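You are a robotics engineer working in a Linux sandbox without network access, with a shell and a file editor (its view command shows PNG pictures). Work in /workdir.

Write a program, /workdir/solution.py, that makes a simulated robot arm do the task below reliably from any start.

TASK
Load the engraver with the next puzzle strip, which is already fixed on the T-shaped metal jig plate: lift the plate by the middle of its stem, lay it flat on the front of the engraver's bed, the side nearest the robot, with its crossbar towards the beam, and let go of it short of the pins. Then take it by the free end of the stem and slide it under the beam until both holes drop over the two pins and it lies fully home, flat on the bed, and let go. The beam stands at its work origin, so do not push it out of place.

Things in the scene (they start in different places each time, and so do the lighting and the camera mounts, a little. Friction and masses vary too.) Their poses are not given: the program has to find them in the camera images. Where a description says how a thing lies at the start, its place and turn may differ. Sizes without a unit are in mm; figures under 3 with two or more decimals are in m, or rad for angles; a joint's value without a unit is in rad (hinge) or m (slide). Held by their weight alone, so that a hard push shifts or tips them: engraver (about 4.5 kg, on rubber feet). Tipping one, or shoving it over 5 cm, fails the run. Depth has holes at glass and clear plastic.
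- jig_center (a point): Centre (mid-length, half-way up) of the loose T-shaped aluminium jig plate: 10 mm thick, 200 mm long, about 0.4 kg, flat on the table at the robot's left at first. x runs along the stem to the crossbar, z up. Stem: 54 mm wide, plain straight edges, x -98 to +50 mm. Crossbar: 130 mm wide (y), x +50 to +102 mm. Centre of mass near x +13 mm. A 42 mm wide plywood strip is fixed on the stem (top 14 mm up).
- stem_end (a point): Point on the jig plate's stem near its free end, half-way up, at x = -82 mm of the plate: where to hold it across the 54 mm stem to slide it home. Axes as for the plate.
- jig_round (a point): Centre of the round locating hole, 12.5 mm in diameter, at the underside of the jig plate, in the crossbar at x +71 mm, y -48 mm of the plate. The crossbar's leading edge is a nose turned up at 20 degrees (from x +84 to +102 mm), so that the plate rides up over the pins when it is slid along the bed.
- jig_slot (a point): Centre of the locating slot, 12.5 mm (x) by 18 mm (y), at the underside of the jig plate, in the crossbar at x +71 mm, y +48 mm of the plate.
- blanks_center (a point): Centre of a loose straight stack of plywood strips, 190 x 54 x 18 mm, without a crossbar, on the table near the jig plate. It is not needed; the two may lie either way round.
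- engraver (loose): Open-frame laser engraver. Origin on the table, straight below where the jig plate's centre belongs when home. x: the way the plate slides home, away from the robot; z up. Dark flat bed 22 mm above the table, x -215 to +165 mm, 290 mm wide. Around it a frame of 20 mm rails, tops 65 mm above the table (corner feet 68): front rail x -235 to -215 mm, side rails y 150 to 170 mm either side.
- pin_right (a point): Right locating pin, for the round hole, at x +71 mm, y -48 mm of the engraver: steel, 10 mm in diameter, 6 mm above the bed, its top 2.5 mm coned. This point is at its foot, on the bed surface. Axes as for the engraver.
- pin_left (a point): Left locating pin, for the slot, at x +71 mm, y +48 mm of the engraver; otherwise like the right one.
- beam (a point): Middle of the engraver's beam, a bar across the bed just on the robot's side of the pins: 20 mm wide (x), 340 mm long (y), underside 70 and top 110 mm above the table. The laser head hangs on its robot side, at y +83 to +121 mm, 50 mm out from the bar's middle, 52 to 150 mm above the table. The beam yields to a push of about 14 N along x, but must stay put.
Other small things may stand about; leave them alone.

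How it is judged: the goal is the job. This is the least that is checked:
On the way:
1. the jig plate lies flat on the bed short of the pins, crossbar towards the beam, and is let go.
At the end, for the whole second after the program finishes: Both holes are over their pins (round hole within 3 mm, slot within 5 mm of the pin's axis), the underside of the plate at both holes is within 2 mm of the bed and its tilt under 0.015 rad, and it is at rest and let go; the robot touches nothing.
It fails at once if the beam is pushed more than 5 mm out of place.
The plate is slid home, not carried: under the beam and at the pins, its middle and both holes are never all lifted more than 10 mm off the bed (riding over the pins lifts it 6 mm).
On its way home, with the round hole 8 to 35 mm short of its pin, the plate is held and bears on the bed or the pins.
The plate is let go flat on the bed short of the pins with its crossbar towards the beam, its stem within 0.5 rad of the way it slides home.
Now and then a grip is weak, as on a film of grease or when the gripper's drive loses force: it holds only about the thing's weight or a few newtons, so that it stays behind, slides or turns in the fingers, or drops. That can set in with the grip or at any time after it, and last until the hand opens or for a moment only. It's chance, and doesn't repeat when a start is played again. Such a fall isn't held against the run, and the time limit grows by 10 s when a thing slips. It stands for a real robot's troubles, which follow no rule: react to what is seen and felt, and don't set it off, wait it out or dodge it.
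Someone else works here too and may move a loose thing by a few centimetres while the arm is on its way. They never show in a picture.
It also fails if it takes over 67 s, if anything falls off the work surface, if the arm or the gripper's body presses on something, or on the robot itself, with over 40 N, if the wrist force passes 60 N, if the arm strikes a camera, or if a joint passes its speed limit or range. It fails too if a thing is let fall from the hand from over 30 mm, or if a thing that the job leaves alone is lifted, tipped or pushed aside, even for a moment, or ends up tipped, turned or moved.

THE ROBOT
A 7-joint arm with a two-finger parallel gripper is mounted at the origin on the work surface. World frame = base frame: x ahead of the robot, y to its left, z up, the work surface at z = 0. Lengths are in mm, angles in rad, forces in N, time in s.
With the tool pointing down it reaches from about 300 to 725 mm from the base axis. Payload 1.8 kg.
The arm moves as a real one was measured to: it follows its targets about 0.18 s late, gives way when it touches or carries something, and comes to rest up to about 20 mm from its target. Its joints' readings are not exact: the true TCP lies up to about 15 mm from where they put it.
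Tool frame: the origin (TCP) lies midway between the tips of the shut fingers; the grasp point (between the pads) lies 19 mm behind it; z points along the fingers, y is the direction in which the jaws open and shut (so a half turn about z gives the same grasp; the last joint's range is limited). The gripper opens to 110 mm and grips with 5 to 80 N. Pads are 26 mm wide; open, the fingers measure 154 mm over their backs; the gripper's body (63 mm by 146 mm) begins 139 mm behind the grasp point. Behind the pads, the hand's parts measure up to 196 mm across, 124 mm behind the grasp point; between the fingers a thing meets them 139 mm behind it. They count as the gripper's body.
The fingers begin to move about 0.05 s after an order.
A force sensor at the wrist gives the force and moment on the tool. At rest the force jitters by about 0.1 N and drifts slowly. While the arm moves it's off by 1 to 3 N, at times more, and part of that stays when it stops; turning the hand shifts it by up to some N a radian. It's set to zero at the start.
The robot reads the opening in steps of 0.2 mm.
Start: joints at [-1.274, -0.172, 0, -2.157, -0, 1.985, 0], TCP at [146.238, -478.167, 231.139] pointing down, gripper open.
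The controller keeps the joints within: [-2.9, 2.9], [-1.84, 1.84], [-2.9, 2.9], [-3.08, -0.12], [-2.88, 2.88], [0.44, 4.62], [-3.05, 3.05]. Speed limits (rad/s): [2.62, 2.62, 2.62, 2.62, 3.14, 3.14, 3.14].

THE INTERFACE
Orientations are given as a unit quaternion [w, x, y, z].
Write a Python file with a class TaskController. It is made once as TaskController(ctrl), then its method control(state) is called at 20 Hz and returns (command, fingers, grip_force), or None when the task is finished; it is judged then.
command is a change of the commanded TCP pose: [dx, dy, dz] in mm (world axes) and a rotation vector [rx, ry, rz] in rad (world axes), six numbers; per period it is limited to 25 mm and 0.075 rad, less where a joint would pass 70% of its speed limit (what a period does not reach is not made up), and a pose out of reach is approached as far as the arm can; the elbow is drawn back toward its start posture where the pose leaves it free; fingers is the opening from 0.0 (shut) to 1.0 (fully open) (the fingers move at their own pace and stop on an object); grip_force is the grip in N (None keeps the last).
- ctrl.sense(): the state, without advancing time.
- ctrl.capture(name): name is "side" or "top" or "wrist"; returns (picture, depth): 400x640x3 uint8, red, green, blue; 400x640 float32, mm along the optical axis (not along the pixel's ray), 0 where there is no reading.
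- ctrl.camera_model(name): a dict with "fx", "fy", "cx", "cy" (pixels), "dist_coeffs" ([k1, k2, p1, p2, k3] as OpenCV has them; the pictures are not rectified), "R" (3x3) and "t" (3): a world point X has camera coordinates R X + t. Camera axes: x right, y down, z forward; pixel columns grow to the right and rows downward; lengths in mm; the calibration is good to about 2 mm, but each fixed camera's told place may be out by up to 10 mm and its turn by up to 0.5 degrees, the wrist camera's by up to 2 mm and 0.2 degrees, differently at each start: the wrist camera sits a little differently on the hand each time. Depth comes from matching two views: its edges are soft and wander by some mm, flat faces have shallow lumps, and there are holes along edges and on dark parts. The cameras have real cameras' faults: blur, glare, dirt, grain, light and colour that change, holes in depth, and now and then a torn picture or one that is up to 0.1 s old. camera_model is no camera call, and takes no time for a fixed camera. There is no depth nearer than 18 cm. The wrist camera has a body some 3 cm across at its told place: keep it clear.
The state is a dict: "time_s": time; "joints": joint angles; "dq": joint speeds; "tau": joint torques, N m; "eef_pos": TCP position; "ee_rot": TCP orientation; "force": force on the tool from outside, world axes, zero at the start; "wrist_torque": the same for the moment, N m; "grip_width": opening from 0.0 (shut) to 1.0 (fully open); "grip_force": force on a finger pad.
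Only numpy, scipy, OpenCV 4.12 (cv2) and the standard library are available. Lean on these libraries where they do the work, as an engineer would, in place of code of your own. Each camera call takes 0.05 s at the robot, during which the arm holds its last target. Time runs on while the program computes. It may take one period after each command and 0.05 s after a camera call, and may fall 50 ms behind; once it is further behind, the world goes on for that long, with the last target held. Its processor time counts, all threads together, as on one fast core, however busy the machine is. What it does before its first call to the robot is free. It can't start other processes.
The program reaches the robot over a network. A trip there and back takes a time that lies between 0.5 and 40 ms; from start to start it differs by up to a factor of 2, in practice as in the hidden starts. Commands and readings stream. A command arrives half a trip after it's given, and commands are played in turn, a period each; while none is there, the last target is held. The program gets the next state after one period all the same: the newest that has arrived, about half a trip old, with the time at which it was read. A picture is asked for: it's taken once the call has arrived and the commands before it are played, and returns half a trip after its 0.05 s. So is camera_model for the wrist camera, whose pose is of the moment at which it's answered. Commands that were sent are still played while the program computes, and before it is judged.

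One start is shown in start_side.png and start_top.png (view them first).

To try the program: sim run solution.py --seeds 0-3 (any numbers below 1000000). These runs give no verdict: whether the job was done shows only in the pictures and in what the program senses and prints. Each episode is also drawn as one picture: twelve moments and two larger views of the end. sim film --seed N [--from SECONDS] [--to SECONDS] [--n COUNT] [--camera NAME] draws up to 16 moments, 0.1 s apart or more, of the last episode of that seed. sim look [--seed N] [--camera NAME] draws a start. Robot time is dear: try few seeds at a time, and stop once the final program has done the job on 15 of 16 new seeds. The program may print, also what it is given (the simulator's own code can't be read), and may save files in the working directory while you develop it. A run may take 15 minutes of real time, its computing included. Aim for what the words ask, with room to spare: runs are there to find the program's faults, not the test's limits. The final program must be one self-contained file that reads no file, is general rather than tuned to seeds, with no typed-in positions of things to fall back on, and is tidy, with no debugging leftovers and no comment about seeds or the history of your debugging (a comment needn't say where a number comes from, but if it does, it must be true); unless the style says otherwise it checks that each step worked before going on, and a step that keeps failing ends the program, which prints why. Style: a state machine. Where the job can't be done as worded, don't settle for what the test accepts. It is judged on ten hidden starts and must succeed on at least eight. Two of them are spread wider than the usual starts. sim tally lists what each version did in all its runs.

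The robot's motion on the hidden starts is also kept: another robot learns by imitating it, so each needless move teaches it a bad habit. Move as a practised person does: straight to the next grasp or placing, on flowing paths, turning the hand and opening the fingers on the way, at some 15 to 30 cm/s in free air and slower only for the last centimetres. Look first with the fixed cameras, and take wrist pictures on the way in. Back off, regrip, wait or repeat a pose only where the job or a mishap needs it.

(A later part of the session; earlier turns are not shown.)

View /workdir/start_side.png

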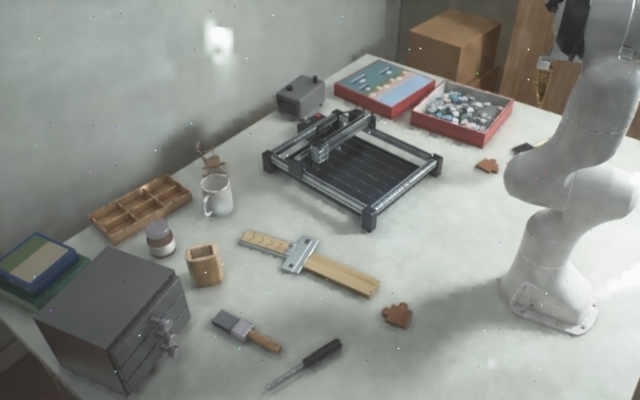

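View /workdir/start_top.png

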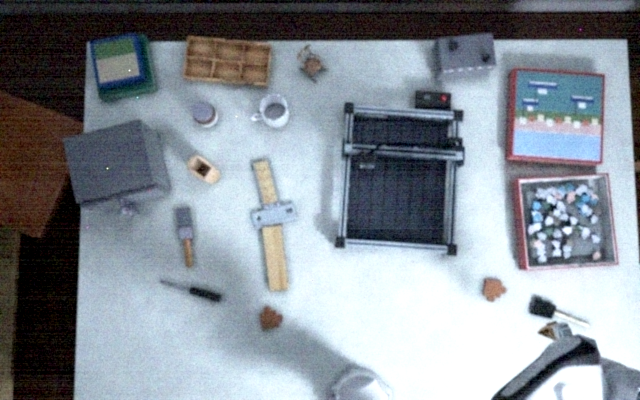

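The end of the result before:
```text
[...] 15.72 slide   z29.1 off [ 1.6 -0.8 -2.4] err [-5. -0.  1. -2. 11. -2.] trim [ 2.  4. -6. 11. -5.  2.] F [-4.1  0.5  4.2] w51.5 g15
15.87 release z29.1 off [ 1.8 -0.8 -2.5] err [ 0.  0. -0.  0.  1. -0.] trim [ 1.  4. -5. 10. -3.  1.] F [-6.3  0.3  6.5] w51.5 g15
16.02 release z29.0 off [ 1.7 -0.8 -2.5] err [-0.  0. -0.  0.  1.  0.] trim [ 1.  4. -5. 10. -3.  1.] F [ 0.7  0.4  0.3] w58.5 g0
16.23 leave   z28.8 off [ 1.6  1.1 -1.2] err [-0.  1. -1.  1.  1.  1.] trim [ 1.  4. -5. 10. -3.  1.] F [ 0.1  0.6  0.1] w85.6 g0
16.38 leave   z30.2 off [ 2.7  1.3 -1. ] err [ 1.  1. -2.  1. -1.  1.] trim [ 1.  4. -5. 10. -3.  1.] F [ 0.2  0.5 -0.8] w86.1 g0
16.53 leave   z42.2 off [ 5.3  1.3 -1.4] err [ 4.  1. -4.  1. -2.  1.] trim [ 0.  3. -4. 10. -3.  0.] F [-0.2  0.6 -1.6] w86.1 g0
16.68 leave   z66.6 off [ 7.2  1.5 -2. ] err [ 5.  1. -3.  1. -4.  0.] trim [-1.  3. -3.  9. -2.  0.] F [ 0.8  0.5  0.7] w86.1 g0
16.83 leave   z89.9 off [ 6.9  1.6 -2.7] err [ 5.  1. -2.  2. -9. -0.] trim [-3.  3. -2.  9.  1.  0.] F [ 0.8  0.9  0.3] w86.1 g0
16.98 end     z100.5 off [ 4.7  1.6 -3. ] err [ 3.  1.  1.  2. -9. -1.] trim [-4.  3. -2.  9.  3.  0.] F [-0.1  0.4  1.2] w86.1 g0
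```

View /workdir/pics/film_13_2.png

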